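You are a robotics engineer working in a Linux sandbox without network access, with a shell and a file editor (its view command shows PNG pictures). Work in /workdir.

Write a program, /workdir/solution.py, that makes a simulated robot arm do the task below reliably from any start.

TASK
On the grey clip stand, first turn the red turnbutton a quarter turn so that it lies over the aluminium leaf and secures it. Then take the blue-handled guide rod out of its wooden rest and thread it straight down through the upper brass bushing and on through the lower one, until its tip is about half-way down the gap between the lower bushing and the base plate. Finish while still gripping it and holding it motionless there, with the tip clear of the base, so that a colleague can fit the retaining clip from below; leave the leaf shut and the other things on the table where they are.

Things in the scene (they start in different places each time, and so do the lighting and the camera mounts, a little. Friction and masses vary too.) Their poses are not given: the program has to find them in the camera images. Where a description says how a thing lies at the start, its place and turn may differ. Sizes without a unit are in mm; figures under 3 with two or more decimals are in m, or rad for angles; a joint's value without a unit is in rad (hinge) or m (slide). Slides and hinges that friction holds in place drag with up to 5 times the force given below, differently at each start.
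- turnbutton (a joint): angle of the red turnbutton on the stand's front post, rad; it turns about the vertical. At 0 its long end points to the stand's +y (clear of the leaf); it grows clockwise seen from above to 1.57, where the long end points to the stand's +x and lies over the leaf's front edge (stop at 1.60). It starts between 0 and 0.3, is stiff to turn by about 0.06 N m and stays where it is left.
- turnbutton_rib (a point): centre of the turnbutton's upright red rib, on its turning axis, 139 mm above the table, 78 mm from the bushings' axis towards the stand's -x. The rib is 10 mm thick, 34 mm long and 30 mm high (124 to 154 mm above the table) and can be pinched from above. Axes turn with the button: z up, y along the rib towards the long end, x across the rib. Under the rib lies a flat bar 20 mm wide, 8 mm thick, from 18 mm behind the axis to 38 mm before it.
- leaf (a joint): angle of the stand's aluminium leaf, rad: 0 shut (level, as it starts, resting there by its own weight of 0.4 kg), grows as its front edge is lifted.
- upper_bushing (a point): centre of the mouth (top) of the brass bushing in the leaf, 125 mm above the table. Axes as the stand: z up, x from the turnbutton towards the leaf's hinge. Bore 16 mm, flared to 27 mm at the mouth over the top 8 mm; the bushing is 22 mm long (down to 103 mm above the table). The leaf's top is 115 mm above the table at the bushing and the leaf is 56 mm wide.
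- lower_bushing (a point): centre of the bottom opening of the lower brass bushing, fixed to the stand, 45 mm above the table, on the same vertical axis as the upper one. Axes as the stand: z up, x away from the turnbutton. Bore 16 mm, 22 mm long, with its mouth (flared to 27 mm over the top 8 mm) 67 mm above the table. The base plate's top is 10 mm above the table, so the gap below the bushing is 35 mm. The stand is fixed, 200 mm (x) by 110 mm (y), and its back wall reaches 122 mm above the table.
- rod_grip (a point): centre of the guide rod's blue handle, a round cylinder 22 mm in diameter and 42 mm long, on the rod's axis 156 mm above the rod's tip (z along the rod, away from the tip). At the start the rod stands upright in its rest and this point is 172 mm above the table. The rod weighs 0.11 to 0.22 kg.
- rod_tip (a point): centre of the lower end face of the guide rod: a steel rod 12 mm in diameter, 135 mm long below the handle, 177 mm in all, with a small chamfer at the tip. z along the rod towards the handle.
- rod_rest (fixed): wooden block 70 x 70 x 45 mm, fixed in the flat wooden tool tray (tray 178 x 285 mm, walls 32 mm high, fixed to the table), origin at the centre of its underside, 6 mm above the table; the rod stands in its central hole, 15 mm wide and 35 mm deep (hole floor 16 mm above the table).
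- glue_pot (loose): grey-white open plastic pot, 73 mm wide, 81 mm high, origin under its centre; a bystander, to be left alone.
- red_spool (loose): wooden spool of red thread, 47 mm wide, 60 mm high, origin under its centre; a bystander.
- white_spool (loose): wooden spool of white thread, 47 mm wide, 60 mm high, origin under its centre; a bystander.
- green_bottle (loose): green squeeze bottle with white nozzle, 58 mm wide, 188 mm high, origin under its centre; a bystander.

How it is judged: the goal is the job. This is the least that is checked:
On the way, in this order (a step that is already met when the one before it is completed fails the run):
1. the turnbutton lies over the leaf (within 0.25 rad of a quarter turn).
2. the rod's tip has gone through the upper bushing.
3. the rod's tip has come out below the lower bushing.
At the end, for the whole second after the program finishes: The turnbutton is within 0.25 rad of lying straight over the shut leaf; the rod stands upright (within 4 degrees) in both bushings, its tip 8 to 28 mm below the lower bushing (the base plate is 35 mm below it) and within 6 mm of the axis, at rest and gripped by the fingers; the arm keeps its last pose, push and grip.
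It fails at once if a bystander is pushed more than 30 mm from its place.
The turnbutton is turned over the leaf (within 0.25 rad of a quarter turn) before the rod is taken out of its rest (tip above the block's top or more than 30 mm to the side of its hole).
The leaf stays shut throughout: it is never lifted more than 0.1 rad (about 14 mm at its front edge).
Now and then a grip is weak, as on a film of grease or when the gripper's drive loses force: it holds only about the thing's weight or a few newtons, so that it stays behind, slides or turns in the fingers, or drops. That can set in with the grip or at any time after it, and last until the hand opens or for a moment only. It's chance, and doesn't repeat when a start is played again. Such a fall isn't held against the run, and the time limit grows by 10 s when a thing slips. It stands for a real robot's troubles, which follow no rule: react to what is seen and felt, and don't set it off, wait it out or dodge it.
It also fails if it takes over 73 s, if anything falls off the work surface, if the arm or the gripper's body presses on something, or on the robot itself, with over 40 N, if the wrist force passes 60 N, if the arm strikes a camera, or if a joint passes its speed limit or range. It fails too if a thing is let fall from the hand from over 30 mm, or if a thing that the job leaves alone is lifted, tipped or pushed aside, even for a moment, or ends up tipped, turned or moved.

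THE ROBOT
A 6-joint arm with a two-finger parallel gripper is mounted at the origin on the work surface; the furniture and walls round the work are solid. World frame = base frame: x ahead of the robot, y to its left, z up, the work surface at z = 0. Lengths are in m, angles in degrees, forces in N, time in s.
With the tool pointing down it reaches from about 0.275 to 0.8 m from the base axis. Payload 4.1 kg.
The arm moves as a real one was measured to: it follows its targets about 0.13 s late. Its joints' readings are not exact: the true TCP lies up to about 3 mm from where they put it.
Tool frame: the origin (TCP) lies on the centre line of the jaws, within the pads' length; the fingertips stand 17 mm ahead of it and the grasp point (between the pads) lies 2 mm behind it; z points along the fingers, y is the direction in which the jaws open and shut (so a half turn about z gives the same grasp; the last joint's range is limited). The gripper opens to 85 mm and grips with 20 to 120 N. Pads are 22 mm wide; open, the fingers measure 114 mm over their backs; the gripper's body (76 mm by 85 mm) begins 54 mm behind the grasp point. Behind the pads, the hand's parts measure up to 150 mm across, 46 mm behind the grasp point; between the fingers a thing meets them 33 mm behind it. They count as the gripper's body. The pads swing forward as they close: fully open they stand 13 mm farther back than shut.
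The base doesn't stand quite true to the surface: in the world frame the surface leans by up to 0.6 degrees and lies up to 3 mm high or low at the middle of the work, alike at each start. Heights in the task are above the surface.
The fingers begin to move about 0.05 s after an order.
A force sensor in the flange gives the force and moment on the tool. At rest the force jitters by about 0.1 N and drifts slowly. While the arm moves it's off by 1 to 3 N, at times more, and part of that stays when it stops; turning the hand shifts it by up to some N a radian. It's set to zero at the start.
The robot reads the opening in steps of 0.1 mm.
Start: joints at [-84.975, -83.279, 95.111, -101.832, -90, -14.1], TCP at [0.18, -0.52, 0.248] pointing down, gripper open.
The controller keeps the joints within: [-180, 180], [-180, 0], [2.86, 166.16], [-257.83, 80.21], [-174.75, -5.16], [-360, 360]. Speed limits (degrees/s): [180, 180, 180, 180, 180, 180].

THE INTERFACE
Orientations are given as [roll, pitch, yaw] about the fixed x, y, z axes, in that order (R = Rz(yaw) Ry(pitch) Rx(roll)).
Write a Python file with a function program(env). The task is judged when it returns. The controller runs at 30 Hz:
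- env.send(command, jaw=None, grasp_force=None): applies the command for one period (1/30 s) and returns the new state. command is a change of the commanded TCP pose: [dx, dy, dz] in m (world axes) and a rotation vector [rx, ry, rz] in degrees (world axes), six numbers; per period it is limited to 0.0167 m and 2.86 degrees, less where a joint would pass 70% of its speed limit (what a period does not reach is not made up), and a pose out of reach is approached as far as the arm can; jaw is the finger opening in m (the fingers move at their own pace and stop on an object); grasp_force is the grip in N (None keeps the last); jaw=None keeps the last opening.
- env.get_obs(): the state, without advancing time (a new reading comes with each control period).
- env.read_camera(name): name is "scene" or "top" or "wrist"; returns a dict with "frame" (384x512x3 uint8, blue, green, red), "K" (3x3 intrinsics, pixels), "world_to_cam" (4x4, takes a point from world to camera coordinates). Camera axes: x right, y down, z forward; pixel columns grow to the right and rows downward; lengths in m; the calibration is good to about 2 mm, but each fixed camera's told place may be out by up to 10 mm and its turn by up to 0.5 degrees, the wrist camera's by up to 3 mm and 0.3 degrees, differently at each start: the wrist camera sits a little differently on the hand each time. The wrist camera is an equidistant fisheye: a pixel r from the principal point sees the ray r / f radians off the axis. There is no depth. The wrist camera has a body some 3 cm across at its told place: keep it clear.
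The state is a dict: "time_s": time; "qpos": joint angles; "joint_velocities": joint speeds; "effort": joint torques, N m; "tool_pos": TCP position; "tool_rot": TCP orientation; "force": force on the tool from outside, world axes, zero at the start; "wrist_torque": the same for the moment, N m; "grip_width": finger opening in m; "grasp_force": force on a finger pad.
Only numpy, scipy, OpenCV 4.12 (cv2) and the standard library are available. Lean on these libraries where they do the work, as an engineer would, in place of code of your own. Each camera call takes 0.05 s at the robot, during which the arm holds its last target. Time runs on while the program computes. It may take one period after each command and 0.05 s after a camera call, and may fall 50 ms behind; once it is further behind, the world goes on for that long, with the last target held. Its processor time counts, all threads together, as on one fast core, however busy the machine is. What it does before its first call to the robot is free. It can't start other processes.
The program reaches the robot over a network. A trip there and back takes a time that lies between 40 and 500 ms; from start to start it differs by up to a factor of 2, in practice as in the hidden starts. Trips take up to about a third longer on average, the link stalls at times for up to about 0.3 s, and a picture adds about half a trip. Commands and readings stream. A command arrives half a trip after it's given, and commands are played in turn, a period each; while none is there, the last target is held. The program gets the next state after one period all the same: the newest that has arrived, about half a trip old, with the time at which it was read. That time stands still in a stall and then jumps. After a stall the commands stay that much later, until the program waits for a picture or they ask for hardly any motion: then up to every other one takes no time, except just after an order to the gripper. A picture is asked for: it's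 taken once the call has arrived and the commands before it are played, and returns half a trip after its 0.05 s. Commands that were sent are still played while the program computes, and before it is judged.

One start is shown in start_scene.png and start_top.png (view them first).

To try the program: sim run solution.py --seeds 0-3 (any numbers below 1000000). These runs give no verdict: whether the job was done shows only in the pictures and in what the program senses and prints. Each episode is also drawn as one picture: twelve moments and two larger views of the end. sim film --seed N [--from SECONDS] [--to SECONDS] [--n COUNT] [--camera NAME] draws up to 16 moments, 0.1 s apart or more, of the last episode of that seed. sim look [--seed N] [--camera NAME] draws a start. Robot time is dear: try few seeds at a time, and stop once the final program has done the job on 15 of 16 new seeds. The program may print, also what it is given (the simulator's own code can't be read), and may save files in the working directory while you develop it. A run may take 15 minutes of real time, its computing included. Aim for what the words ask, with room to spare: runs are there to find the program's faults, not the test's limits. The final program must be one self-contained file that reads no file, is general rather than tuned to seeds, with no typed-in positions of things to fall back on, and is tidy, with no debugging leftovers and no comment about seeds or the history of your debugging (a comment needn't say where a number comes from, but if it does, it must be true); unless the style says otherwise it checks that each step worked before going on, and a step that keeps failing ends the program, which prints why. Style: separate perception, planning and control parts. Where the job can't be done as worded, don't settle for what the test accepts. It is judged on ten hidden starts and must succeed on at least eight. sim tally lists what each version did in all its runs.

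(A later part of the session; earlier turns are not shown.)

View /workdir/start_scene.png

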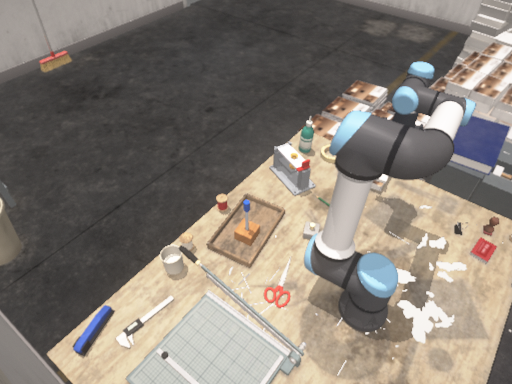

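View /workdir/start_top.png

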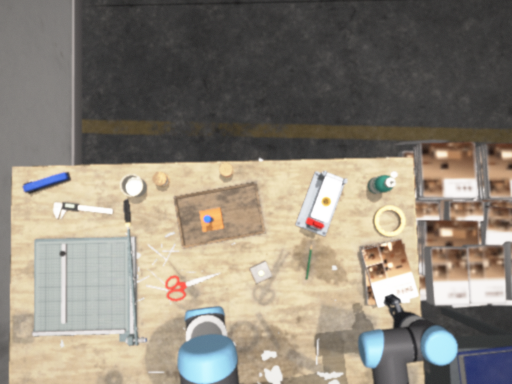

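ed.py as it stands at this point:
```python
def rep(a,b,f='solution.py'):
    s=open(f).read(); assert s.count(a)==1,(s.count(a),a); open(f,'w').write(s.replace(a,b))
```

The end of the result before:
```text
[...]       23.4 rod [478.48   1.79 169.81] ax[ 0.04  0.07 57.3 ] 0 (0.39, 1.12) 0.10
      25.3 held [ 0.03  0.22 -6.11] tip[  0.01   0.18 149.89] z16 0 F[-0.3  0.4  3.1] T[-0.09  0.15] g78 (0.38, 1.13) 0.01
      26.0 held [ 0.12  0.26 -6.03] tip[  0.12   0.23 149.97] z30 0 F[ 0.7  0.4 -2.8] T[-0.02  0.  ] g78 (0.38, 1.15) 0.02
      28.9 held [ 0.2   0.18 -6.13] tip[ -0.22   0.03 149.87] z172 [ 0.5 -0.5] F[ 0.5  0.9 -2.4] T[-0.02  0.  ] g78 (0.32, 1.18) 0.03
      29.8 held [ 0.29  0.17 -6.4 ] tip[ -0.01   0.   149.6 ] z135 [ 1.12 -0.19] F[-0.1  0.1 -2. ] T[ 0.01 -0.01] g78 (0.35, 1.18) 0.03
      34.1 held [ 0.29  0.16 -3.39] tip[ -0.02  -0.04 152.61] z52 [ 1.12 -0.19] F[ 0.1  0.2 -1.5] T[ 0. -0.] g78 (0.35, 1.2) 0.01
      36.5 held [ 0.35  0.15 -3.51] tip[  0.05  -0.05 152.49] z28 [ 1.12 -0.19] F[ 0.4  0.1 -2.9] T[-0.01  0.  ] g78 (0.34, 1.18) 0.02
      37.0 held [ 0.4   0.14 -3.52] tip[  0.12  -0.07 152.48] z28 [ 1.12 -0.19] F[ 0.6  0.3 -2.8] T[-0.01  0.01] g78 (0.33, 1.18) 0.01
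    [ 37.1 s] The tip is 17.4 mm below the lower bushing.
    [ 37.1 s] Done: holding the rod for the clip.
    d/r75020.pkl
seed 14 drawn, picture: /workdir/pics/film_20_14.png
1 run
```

```bash
cd /workdir; t(){ (cat solution.py dbg.py inj.py; echo "$2") > dev.py; sim run dev.py --seeds $1 | grep -v " stand \["; }
t 15 "
def _inject(s,k):
    if _S['n']==0 and _J.held is not None: _S['n']=1; _J.stand.foot=_J.stand.foot+[.003,.003,0]
    return k"
t 16 "TRIG=lambda j:j.arm.target.pos[1]<-.15;JAW=.0222;DUR=3"
```

```bash
cd /workdir; sed -n '/^# Task$/,$p' solution.py; awk 'length>100' solution.py; for n in $(grep -oE '^[A-Z_]+ =' solution.py | tr -d ' ='); do [ $(grep -cw $n solution.py) -lt 2 ] && echo unused $n; done; wc -l solution.py
```

```text
seed 15: ran (31.59 s)
  peaks (forces smoothed over 0.04 s; joint_speed as a share of its limit): {'wrist_N': 8.44, 'joint_speed': 0.45}
  printed:
    [ 10.0 s] The turnbutton lies over the leaf, at 90 degrees.
      13.1 rod [481.04 -37.52 170.98] ax[ 0.03 -0.03 57.3 ] 0 (0.45, 1.15) 0.12
      15.1 held [ 0.03  0.08 -5.96] tip[  0.01   0.08 150.04] z16 0 F[-0.7  0.7  3.4] T[0.06 0.06] g78 (0.46, 1.15) 0.01
      15.8 held [ 0.1   0.07 -5.85] tip[  0.08   0.03 150.15] z31 0 F[-0.6 -0.1 -1.4] T[-0.01 -0.03] g78 (0.51, 1.17) 0.02
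      18.7 held [ 0.29  0.05 -5.97] tip[ -0.98  -0.5  150.02] z172 [-0.25  0.86] F[-1.1  0.7 -1. ] T[-0.02 -0.04] g78 (0.41, 1.16) 0.03
      19.5 held [ 0.46  0.   -6.2 ] tip[ -0.97  -0.21 149.8 ] z135 [-0.07  1.97] F[-0.9  0.6 -0.5] T[-0.02 -0.06] g78 (0.42, 1.17) 0.03
      24.8 held [ 0.5  -0.01 -6.35] tip[ -0.91  -0.14 149.64] z55 [-0.07  1.97] F[-6.2 -3.5  0.4] T[-1.22  1.93] g78 (0.49, 1.19) 0.05
      28.5 held [ 0.56  0.04 -6.55] tip[ -0.81  -0.05 149.45] z28 [-0.07  1.97] F[-8.2 -3.7  2. ] T[-1.45  2.24] g79 (0.44, 1.19) 0.05
      30.1 held [ 0.6   0.04 -6.6 ] tip[ -0.74  -0.   149.39] z28 [-0.07  1.97] F[-8.4 -3.5  2.3] T[-1.44  2.24] g79 (0.43, 1.2) 0.05
    [ 30.3 s] The tip is 17.2 mm below the lower bushing.
    [ 30.3 s] Done: holding the rod for the clip.
    d/r38837.pkl
seed 15 drawn, picture: /workdir/pics/film_21_15.png
1 run
seed 16: ran (28.45 s)
  peaks (forces smoothed over 0.04 s; joint_speed as a share of its limit): {'wrist_N': 3.34, 'joint_speed': 0.45}
  printed:
    [ 10.5 s] The turnbutton lies over the leaf, at 90 degrees.
      13.3 rod [479.34 -66.97 169.72] ax[ 0.03 -0.06 57.3 ] 0 (0.41, 1.15) 0.12
      15.3 held [ 0.02 -0.12 -6.5 ] tip[ -0.03  -0.09 149.5 ] z15 0 F[1.8 0.2 2.8] T[-0.   0.1] g78 (0.43, 1.14) 0.01
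      16.1 held [ 0.18 -0.16 -6.6 ] tip[  0.21  -0.16 149.4 ] z30 0 F[ 1.4 -0.3 -1.6] T[-0.   -0.07] g78 (0.41, 1.11) 0.02
    INJECT 17.5583 [ 0.5  -0.15  0.32]
      18.7 held [ 0.44 -0.14  8.15] tip[  0.27  -0.19 164.15] z157 [0.88 4.33] F[ 1.   0.1 -0.7] T[ 0.01 -0.03] g78 (0.5, 1.13) 0.04
      19.4 held [ 0.61 -0.12  7.91] tip[  0.09  -0.29 163.91] z135 [0.25 3.5 ] F[ 2.   0.8 -0.1] T[ 0.02 -0.06] g78 (0.46, 1.15) 0.03
      23.8 held [ 0.68 -0.04  7.67] tip[  0.26  -0.23 163.67] z55 [0.25 3.5 ] F[ 1.1  0.3 -0.6] T[ 0.01 -0.06] g78 (0.58, 1.18) 0.02
      26.5 held [ 0.75 -0.12  7.3 ] tip[  0.44  -0.41 163.3 ] z28 [0.25 3.5 ] F[ 0.5  0.3 -0.8] T[ 0.02 -0.03] g78 (0.64, 1.18) 0.02
      27.0 held [ 0.8  -0.11  7.38] tip[  0.58  -0.5  163.38] z28 [0.25 3.5 ] F[ 1.1  1.  -1.3] T[ 0.03 -0.04] g78 (0.63, 1.19) 0.01
    [ 27.1 s] The tip is 17.2 mm below the lower bushing.
    [ 27.1 s] Done: holding the rod for the clip.
    d/r80267.pkl
seed 16 drawn, picture: /workdir/pics/film_22_16.png
1 run
```

```text
# Task
# ======================================================================================

ATTEMPTS = 5
RIB_OPENING = 0.046
RIB_FORCE = 50
ROD_OPENING = 0.050
NARROW_OPENING = 0.038
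ROD_FORCE = 80
HOLD_FORCE = 40           # enough to go on holding the rod at the end
BUTTON_TOLERANCE = 5
AIM_TOLERANCE = 0.0012
DEPTH_TOLERANCE = 0.002
SLIP_TOLERANCE = 0.003
SHORT_GRIP = 0.008        # a handle centre this far ahead of the TCP calls for a new grip

# How far the rod may be from where it is expected: across, along, and in tilt (rad).
STANDING_PLAY = (0.015, 0.005, 0.002)
GUIDED_PLAY = (0.0002, 0.010, 0.002)
HANGING_PLAY = (0.0003, 0.010, 0.1)
SLANTED_PLAY = (0.003, 0.010, 0.2)


class Job:
    """The steps of the task, with what is known of the stand and the rod."""

    def __init__(self, env):
        self.arm = Arm(env)
        self.vision = WristVision()
        self.stand = None
        self.rod = None        # where the rod was last seen, in the world
        self.rest = None       # middle of the hole in the wooden rest
        self.held = None       # the rod in the hand's frame, while it is gripped
        self.lost = False      # the rod has left the hand and must be searched for

    def say(self, text):
        print(f"[{self.arm.state['time_s']:5.1f} s] {text}")

    def run(self):
        for name, step in (("finding the parts", self.find_parts),
                           ("locking the leaf", self.lock_leaf),
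                           ("threading the rod", self.place_rod)):
            for _ in range(ATTEMPTS):
                try:
                    step()
                    break
                except StepFailed as failure:
                    self.say(f"{name}: {failure}")
            else:
                self.say(f"Giving up: {name} failed {ATTEMPTS} times.")
                return
        self.say("Done: holding the rod for the clip.")

    def find_parts(self):
        if self.stand is None:
            top = self.arm.look("top")
            self.stand, self.rod = spot_stand(top), spot_rod(top)
        for pose in stand_viewpoints(self.stand):
            self.arm.go(pose)
            self.stand = self.vision.measure_stand(self.arm.look(), self.stand)

    # ---- turnbutton ------------------------------------------------------------------

    def lock_leaf(self):
        self.arm.open(RIB_OPENING, wait=False)
        self.inspect_button(self.stand.button_heading)
        try:
            self.turn_button()
        finally:
            self.arm.open(RIB_OPENING)
            self.arm.rise_to(STAND_VIEW_Z)
        self.inspect_button(self.stand.heading)
        if abs(self.stand.button_angle - 90) > BUTTON_TOLERANCE:
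            raise StepFailed(f"the turnbutton stopped at {self.stand.button_angle:.0f} degrees")
        self.say(f"The turnbutton lies over the leaf, at {self.stand.button_angle:.0f} degrees.")

    def inspect_button(self, yaw):
        self.arm.go(pointing_down(self.stand.button_foot, STAND_VIEW_Z, yaw))
        self.stand = self.vision.measure_stand(self.arm.look(), self.stand)

    def turn_button(self):
        arm, stand = self.arm, self.stand
        arm.go(rib_grasp(stand, stand.button_heading), APPROACH_SPEED, guard=CONTACT_FORCE)
        arm.settle()
        arm.close(RIB_FORCE)
        if not (arm.encloses(RIB_THICKNESS) and arm.squeezes(RIB_FORCE)):
            raise StepFailed("the fingers have no firm hold on the rib")
        arm.go(rib_grasp(stand, stand.heading), compliant=True)
        arm.settle()

    # ---- rod -------------------------------------------------------------------------

    def place_rod(self):
        """Take the job up from wherever the rod is now."""
        try:
            if self.held is None:
                self.locate_rod()
                self.grip_rod()
            if not self.rod_in_bushing():
                self.carry_rod()
                self.aim_rod()
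            self.thread_rod()
            self.confirm_hold()
        except GripLost:
            self.held, self.lost = None, True
            raise

    def tip_height(self):
        return self.held.in_world(self.arm.target).tip[2] - self.stand.foot[2]

    def rod_in_bushing(self):
        offset = self.held.in_world(self.arm.target).tip - self.stand.foot
        return np.linalg.norm(offset[:2]) < 0.015 and offset[2] < UPPER_MOUTH_Z - FLARE_DEPTH

    def locate_rod(self):
        """Measure the free rod from two places, ending above it."""
        arm, yaw = self.arm, self.stand.heading
        arm.open(ROD_OPENING, wait=self.lost)
        arm.rise_to(TRAVEL_Z)
        if self.lost:
            centre = self.search_for_handle()
            if centre[2] < HANDLE_REST_Z - 0.025:
                views = self.views_from(stereo_viewpoints(centre, TRAVEL_Z, yaw))
                self.rod = self.vision.measure_fallen_rod(views, centre)
                return
            self.rod = Rod(centre, UP)
        self.lost = True
        height = max(TRAVEL_Z, self.rod.centre[2] + 0.06)
        views = self.views_from([viewpoint(self.rod.centre, height, yaw)])
        self.measure_standing_rod(views)
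        views += self.views_from([pointing_down(self.rod.centre, height - 0.015, yaw)])
        self.measure_standing_rod(views)
        self.lost = False
        if self.rest is None:
            self.rest = self.rod.centre - (HANDLE_REST_Z - REST_HOLE_MIDDLE_Z) * UP

    def measure_standing_rod(self, views):
        """The handle is seen; the rod's lean follows from the hole that it stands in."""
        self.rod = self.vision.measure_rod(views, self.rod, STANDING_PLAY)
        for hole in (self.rest, self.stand.foot + (UPPER_MOUTH_Z + LOWER_EXIT_Z) / 2 * UP):
            if hole is not None and np.linalg.norm((self.rod.centre - hole)[:2]) < 0.025:
                self.rod.axis = unit(self.rod.centre - hole)

    def views_from(self, poses):
        views = []
        for pose in poses:
            self.arm.go(pose)
            views.append(self.arm.look())
        return views

    def search_for_handle(self):
        """Look along the way between the stand and where the rod was last seen."""
        for share in (0.5, 0.0, 1.0):
            place = self.rod.centre + share * (self.stand.foot - self.rod.centre)
            views = self.views_from(stereo_viewpoints(place, SEARCH_Z, self.stand.heading))
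            centre = self.vision.triangulate_handle(*views)
            if centre is not None:
                return centre
        raise StepFailed("the rod is nowhere to be seen")

    def grip_rod(self):
        """Grip the handle and prove the grip with a short lift."""
        arm = self.arm
        if self.rod.standing:
            grasp = standing_grasp(self.rod, self.stand.heading)
            arm.go(grasp.shifted(0.05 * self.rod.axis))
            arm.go(grasp, APPROACH_SPEED, guard=CONTACT_FORCE)
        else:
            grasp = fallen_grasp(self.rod, self.stand, self.rest)
            arm.open(NARROW_OPENING, wait=False)
            arm.go(grasp.shifted((TRAVEL_Z - grasp.pos[2]) * UP))
            arm.settle()
            arm.go(grasp.shifted(0.06 * UP), CARRY_SPEED, guard=CONTACT_FORCE)
            arm.go(grasp.shifted(0.035 * UP), THREAD_SPEED, guard=CONTACT_FORCE)
            arm.move(grasp, TOUCH_SPEED, guard=CONTACT_FORCE / 2)
        arm.settle()
        arm.close(ROD_FORCE)
        if not (arm.encloses(2 * HANDLE_RADIUS) and arm.squeezes(ROD_FORCE)):
            self.release_rod()
            raise StepFailed("the fingers have no firm hold on the handle")
        self.held = self.rod.in_hand(arm.pose)
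        lying = not self.rod.standing
        self.check_rod(tip_free=lying)
        resting_height = self.tip_height()
        arm.go(arm.target.shifted(0.015 * UP), APPROACH_SPEED, compliant=True)
        if self.check_rod(tip_free=lying) > SLIP_TOLERANCE or not arm.squeezes(ROD_FORCE):
            self.set_rod_down(resting_height)
            raise StepFailed("the grip proved weak as the rod was lifted")

    def check_rod(self, tip_free=False):
        """Measure the rod in the hand again; returns how far it has slid since last time."""
        view = self.arm.look()
        hand = self.arm.pose
        play = GUIDED_PLAY
        if tip_free:
            play = SLANTED_PLAY if is_slanted(self.held) else HANGING_PLAY
        self.rod = self.vision.measure_rod([view], self.held.in_world(hand), play, tip_free)
        before, self.held = self.held, self.rod.in_hand(hand)
        return abs((self.held.centre - before.centre) @ before.axis)

    def release_rod(self):
        self.held, self.lost = None, not self.rod.standing
        self.arm.open(NARROW_OPENING)

    def set_rod_down(self, tip_height):
        """Lower the rod on to what supports it at that height, and let go."""
        if self.tip_height() > tip_height + 0.004:
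            self.slide_tip_to(tip_height + 0.004, THREAD_SPEED)
        drop = max(self.tip_height() - tip_height, 0)
        self.arm.move(self.arm.target.shifted(-drop * UP), TOUCH_SPEED, guard=CONTACT_FORCE / 2)
        self.arm.settle()
        self.rod = self.held.in_world(self.arm.pose)
        self.release_rod()

    def carry_rod(self):
        arm = self.arm
        if self.rod.standing:
            yaw = arm.target.rpy[2]
            arm.rise_to(arm.target.pos[2] + CARRY_TIP_Z - self.tip_height(), CARRY_SPEED)
        else:
            yaw = slanted_yaw(self.stand)
            arm.rise_to(UPEND_Z, CARRY_SPEED)
        arm.go(rod_upright_at(self.held, self.stand.foot, CARRY_TIP_Z, yaw), CARRY_SPEED)
        self.check_rod(tip_free=True)

    def aim_rod(self):
        """Bring the tip over the mouth, correcting until the camera sees it there."""
        for _ in range(ATTEMPTS):
            hover = rod_upright_at(self.held, self.stand.foot, HOVER_TIP_Z, self.arm.target.rpy[2])
            self.arm.go(hover, CARRY_SPEED, guard=CONTACT_FORCE)
            self.check_rod(tip_free=True)
            if np.linalg.norm((self.rod.tip - self.stand.foot)[:2]) < AIM_TOLERANCE:
                return
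        raise StepFailed("the tip does not stay over the bushing")

    def slide_tip_to(self, height, speed):
        goal = self.arm.target.shifted((height - self.tip_height()) * UP)
        if not self.arm.move(goal, speed, guard=CONTACT_FORCE, compliant=True):
            self.arm.go(self.arm.target.shifted(0.008 * UP), CREEP_SPEED)
            self.check_rod()
            self.arm.go(rod_upright_at(self.held, self.stand.foot, self.tip_height(),
                                       self.arm.target.rpy[2]), TOUCH_SPEED, compliant=True)
            raise StepFailed("the rod jammed on its way down")

    def thread_rod(self):
        """Down through both bushings, slowly wherever the tip may touch a flare."""
        for height, speed in ((UPPER_MOUTH_Z - FLARE_DEPTH - 0.004, CREEP_SPEED),
                              (LOWER_MOUTH_Z + 0.003, THREAD_SPEED),
                              (LOWER_MOUTH_Z - FLARE_DEPTH - 0.004, CREEP_SPEED)):
            if self.tip_height() > height:
                self.slide_tip_to(height, speed)
        self.check_rod()

    def confirm_hold(self):
        """Set the final depth and see that the rod stays there in a sound grip."""
        for _ in range(2):
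            self.slide_tip_to(FINAL_TIP_Z, CREEP_SPEED)
            self.check_rod()
            self.arm.wait(0.3)
            creep = self.check_rod()
            if not self.arm.squeezes(HOLD_FORCE) or -self.held.centre @ self.held.axis > SHORT_GRIP:
                break
            if abs(self.tip_height() - FINAL_TIP_Z) < DEPTH_TOLERANCE and creep < 0.0005:
                depth = 1000 * (LOWER_EXIT_Z - self.tip_height())
                self.say(f"The tip is {depth:.1f} mm below the lower bushing.")
                return
        self.set_rod_down(BASE_TOP_Z)
        raise StepFailed("the grip is not sound; the rod stands on the base for a new one")


def program(env):
    cv2.setNumThreads(1)
    Job(env).run()
990 solution.py
```

```bash
cd /workdir; python3 - <<'E'
from ed import rep
rep('''        self.lost = True
        height''','''        self.lost = True       # until both pictures have shown the rod
        height''')
rep("# the rod has left the hand and must be searched for","# the rod's place is in doubt, so it must be searched for")
rep('''            if not self.arm.squeezes(HOLD_FORCE) or -self.held.centre @ self.held.axis > SHORT_GRIP:
''','''            slid_out = -self.held.centre @ self.held.axis > SHORT_GRIP
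            if slid_out or not self.arm.squeezes(HOLD_FORCE):
''')
E
sim run solution.py --seeds 200-207
```

```text
seed 200: ran (35.25 s)
  peaks (forces smoothed over 0.04 s; joint_speed as a share of its limit): {'wrist_N': 5.77, 'joint_speed': 0.45}
  printed:
    [ 10.1 s] The turnbutton lies over the leaf, at 90 degrees.
    [ 17.2 s] threading the rod: the grip proved weak as the rod was lifted
    [ 33.9 s] The tip is 17.1 mm below the lower bushing.
    [ 33.9 s] Done: holding the rod for the clip.
seed 201: ran (28.27 s)
  peaks (forces smoothed over 0.04 s; joint_speed as a share of its limit): {'wrist_N': 3.65, 'joint_speed': 0.44}
  printed:
    [ 10.0 s] The turnbutton lies over the leaf, at 90 degrees.
    [ 26.9 s] The tip is 17.3 mm below the lower bushing.
    [ 26.9 s] Done: holding the rod for the clip.
seed 202: ran (27.99 s)
  peaks (forces smoothed over 0.04 s; joint_speed as a share of its limit): {'wrist_N': 3.34, 'joint_speed': 0.44}
  printed:
    [  9.8 s] The turnbutton lies over the leaf, at 90 degrees.
    [ 26.7 s] The tip is 17.4 mm below the lower bushing.
    [ 26.7 s] Done: holding the rod for the clip.
seed 203: ran (29.43 s)
  peaks (forces smoothed over 0.04 s; joint_speed as a share of its limit): {'wrist_N': 6.75, 'joint_speed': 0.45}
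  printed:
    [  9.7 s] The turnbutton lies over the leaf, at 90 degrees.
    [ 28.1 s] The tip is 17.4 mm below the lower bushing.
    [ 28.1 s] Done: holding the rod for the clip.
seed 204: ran (28.28 s)
  peaks (forces smoothed over 0.04 s; joint_speed as a share of its limit): {'wrist_N': 6.64, 'joint_speed': 0.45}
  printed:
    [ 10.1 s] The turnbutton lies over the leaf, at 90 degrees.
    [ 27.0 s] The tip is 17.4 mm below the lower bushing.
    [ 27.0 s] Done: holding the rod for the clip.
seed 205: ran (28.7 s)
  peaks (forces smoothed over 0.04 s; joint_speed as a share of its limit): {'wrist_N': 3.71, 'joint_speed': 0.45}
  printed:
    [ 10.1 s] The turnbutton lies over the leaf, at 90 degrees.
    [ 27.4 s] The tip is 17.4 mm below the lower bushing.
    [ 27.4 s] Done: holding the rod for the clip.
seed 206: ran (29.16 s)
  peaks (forces smoothed over 0.04 s; joint_speed as a share of its limit): {'wrist_N': 5.17, 'joint_speed': 0.45}
  printed:
    [  9.9 s] The turnbutton lies over the leaf, at 90 degrees.
    [ 27.8 s] The tip is 17.4 mm below the lower bushing.
    [ 27.8 s] Done: holding the rod for the clip.
seed 207: ran (28.28 s)
  peaks (forces smoothed over 0.04 s; joint_speed as a share of its limit): {'wrist_N': 4.48, 'joint_speed': 0.44}
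  printed:
    [  9.6 s] The turnbutton lies over the leaf, at 90 degrees.
    [ 27.0 s] The tip is 17.3 mm below the lower bushing.
    [ 27.0 s] Done: holding the rod for the clip.
seed 200 drawn, picture: /workdir/pics/film_30_200.png
seed 201 drawn, picture: /workdir/pics/film_30_201.png
seed 202 drawn, picture: /workdir/pics/film_30_202.png
seed 203 drawn, picture: /workdir/pics/film_30_203.png
seed 204 drawn, picture: /workdir/pics/film_30_204.png
seed 205 drawn, picture: /workdir/pics/film_30_205.png
seed 206 drawn, picture: /workdir/pics/film_30_206.png
seed 207 drawn, picture: /workdir/pics/film_30_207.png
8 run
```

View /workdir/pics/film_30_200.png

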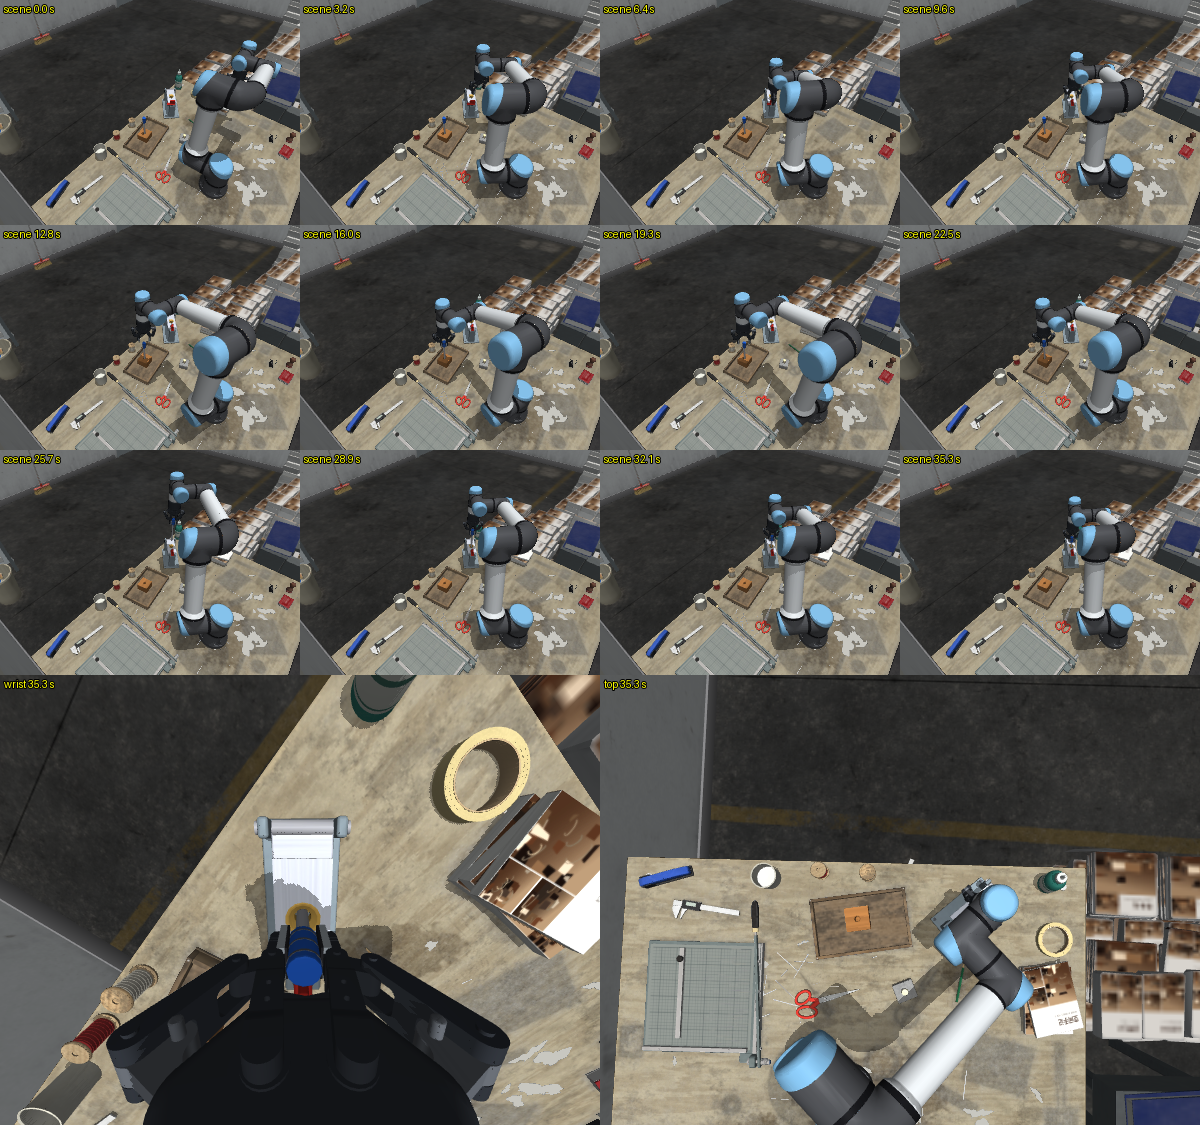

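```bash
cd /workdir; sim run solution.py --seeds 208-215 | grep -v drawn; python3 -c "
import cv2,glob,numpy as np
im=[cv2.resize(cv2.imread(glob.glob(f'pics/film_*_{s}.png')[0])[800:1030,190:420],None,fx=1.5,fy=1.5) for s in range(200,216)]
cv2.imwrite('m.png',np.vstack([np.hstack(im[i:i+4]) for i in range(0,16,4)]))"; sim tally
```

View /workdir/m.png

```text
seed 208: ran (29.06 s)
  peaks (forces smoothed over 0.04 s; joint_speed as a share of its limit): {'wrist_N': 6.17, 'joint_speed': 0.44}
  printed:
    [ 10.1 s] The turnbutton lies over the leaf, at 90 degrees.
    [ 27.7 s] The tip is 17.4 mm below the lower bushing.
    [ 27.7 s] Done: holding the rod for the clip.
seed 209: ran (29.36 s)
  peaks (forces smoothed over 0.04 s; joint_speed as a share of its limit): {'wrist_N': 3.58, 'joint_speed': 0.46}
  printed:
    [ 10.6 s] The turnbutton lies over the leaf, at 90 degrees.
    [ 28.0 s] The tip is 17.3 mm below the lower bushing.
    [ 28.0 s] Done: holding the rod for the clip.
seed 210: ran (27.91 s)
  peaks (forces smoothed over 0.04 s; joint_speed as a share of its limit): {'wrist_N': 8.71, 'joint_speed': 0.44}
  printed:
    [ 10.1 s] The turnbutton lies over the leaf, at 90 degrees.
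    [ 26.6 s] The tip is 17.4 mm below the lower bushing.
    [ 26.6 s] Done: holding the rod for the clip.
seed 211: ran (29.55 s)
  peaks (forces smoothed over 0.04 s; joint_speed as a share of its limit): {'wrist_N': 3.04, 'joint_speed': 0.43}
  printed:
    [ 10.1 s] The turnbutton lies over the leaf, at 90 degrees.
    [ 28.2 s] The tip is 17.4 mm below the lower bushing.
    [ 28.2 s] Done: holding the rod for the clip.
seed 212: ran (28.29 s)
  peaks (forces smoothed over 0.04 s; joint_speed as a share of its limit): {'wrist_N': 3.52, 'joint_speed': 0.43}
  printed:
    [  9.8 s] The turnbutton lies over the leaf, at 90 degrees.
    [ 27.0 s] The tip is 17.4 mm below the lower bushing.
    [ 27.0 s] Done: holding the rod for the clip.
seed 213: ran (39.21 s)
  peaks (forces smoothed over 0.04 s; joint_speed as a share of its limit): {'wrist_N': 5.67, 'joint_speed': 0.45}
  printed:
    [  9.9 s] The turnbutton lies over the leaf, at 90 degrees.
    [ 16.3 s] threading the rod: the grip proved weak as the rod was lifted
    [ 21.6 s] threading the rod: the grip proved weak as the rod was lifted
    [ 37.9 s] The tip is 17.4 mm below the lower bushing.
    [ 37.9 s] Done: holding the rod for the clip.
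seed 214: ran (28.35 s)
  peaks (forces smoothed over 0.04 s; joint_speed as a share of its limit): {'wrist_N': 3.16, 'joint_speed': 0.42}
  printed:
    [  9.4 s] The turnbutton lies over the leaf, at 90 degrees.
    [ 27.0 s] The tip is 17.3 mm below the lower bushing.
    [ 27.0 s] Done: holding the rod for the clip.
seed 215: ran (34.9 s)
  peaks (forces smoothed over 0.04 s; joint_speed as a share of its limit): {'wrist_N': 3.3, 'joint_speed': 0.43}
  printed:
    [  9.9 s] The turnbutton lies over the leaf, at 90 degrees.
    [ 17.3 s] threading the rod: the grip proved weak as the rod was lifted
    [ 33.6 s] The tip is 17.2 mm below the lower bushing.
    [ 33.6 s] Done: holding the rod for the clip.
8 run
versions 1-3: 3 runs
version 4, dev.py: 3 runs, on seeds 0-2; peak wrist force 7 N, highest fall 0 mm, largest shift of a thing to be left alone 0 mm
version 5, dev.py: 6 runs, on seeds 3-8; peak wrist force 6 N, highest fall 0 mm, largest shift of a thing to be left alone 0 mm
version 6, dev.py: 1 runs, on seeds 9; peak wrist force 5 N, highest fall 0 mm, largest shift of a thing to be left alone 0 mm
version 7, dev.py: 1 runs, on seeds 10; peak wrist force 64 N, highest fall 113 mm, largest shift of a thing to be left alone 0 mm
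version 8, dev.py: 1 runs, on seeds 9; peak wrist force 4 N, highest fall 78 mm, largest shift of a thing to be left alone 0 mm
version 9, dev.py: 2 runs, on seeds 10-11; peak wrist force 7 N, highest fall 115 mm, largest shift of a thing to be left alone 0 mm
version 10, dev.py: 1 runs, on seeds 12; peak wrist force 6 N, highest fall 49 mm, largest shift of a thing to be left alone 0 mm
version 11, dev.py: 1 runs, on seeds 13; peak wrist force 5 N, highest fall 118 mm, largest shift of a thing to be left alone 0 mm
version 12, dev.py: 1 runs, on seeds 14; peak wrist force 5 N, highest fall 0 mm, largest shift of a thing to be left alone 0 mm
version 13, dev.py: 1 runs, on seeds 15; peak wrist force 8 N, highest fall 0 mm, largest shift of a thing to be left alone 0 mm
version 14, dev.py: 1 runs, on seeds 16; peak wrist force 3 N, highest fall 1 mm, largest shift of a thing to be left alone 0 mm
version 15, solution.py as it stands: 16 runs, on seeds 200-215; peak wrist force 9 N, highest fall 0 mm, largest shift of a thing to be left alone 0 mm
```

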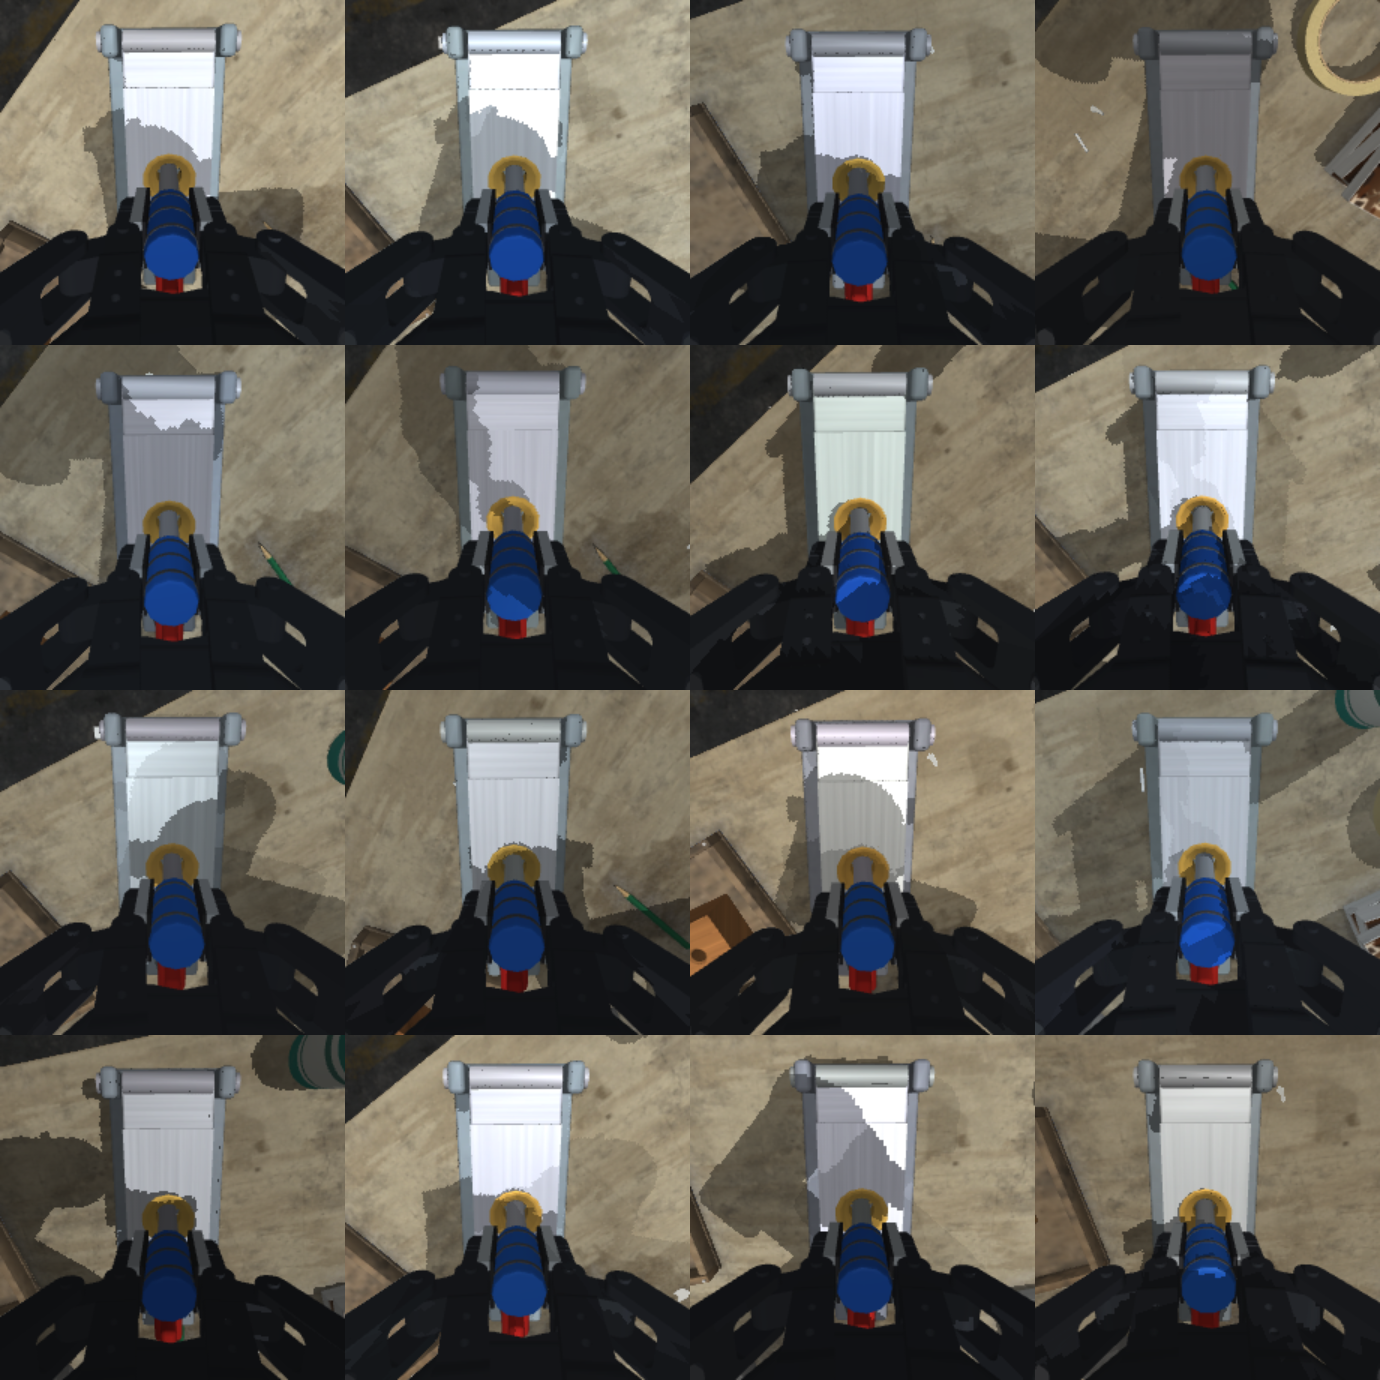

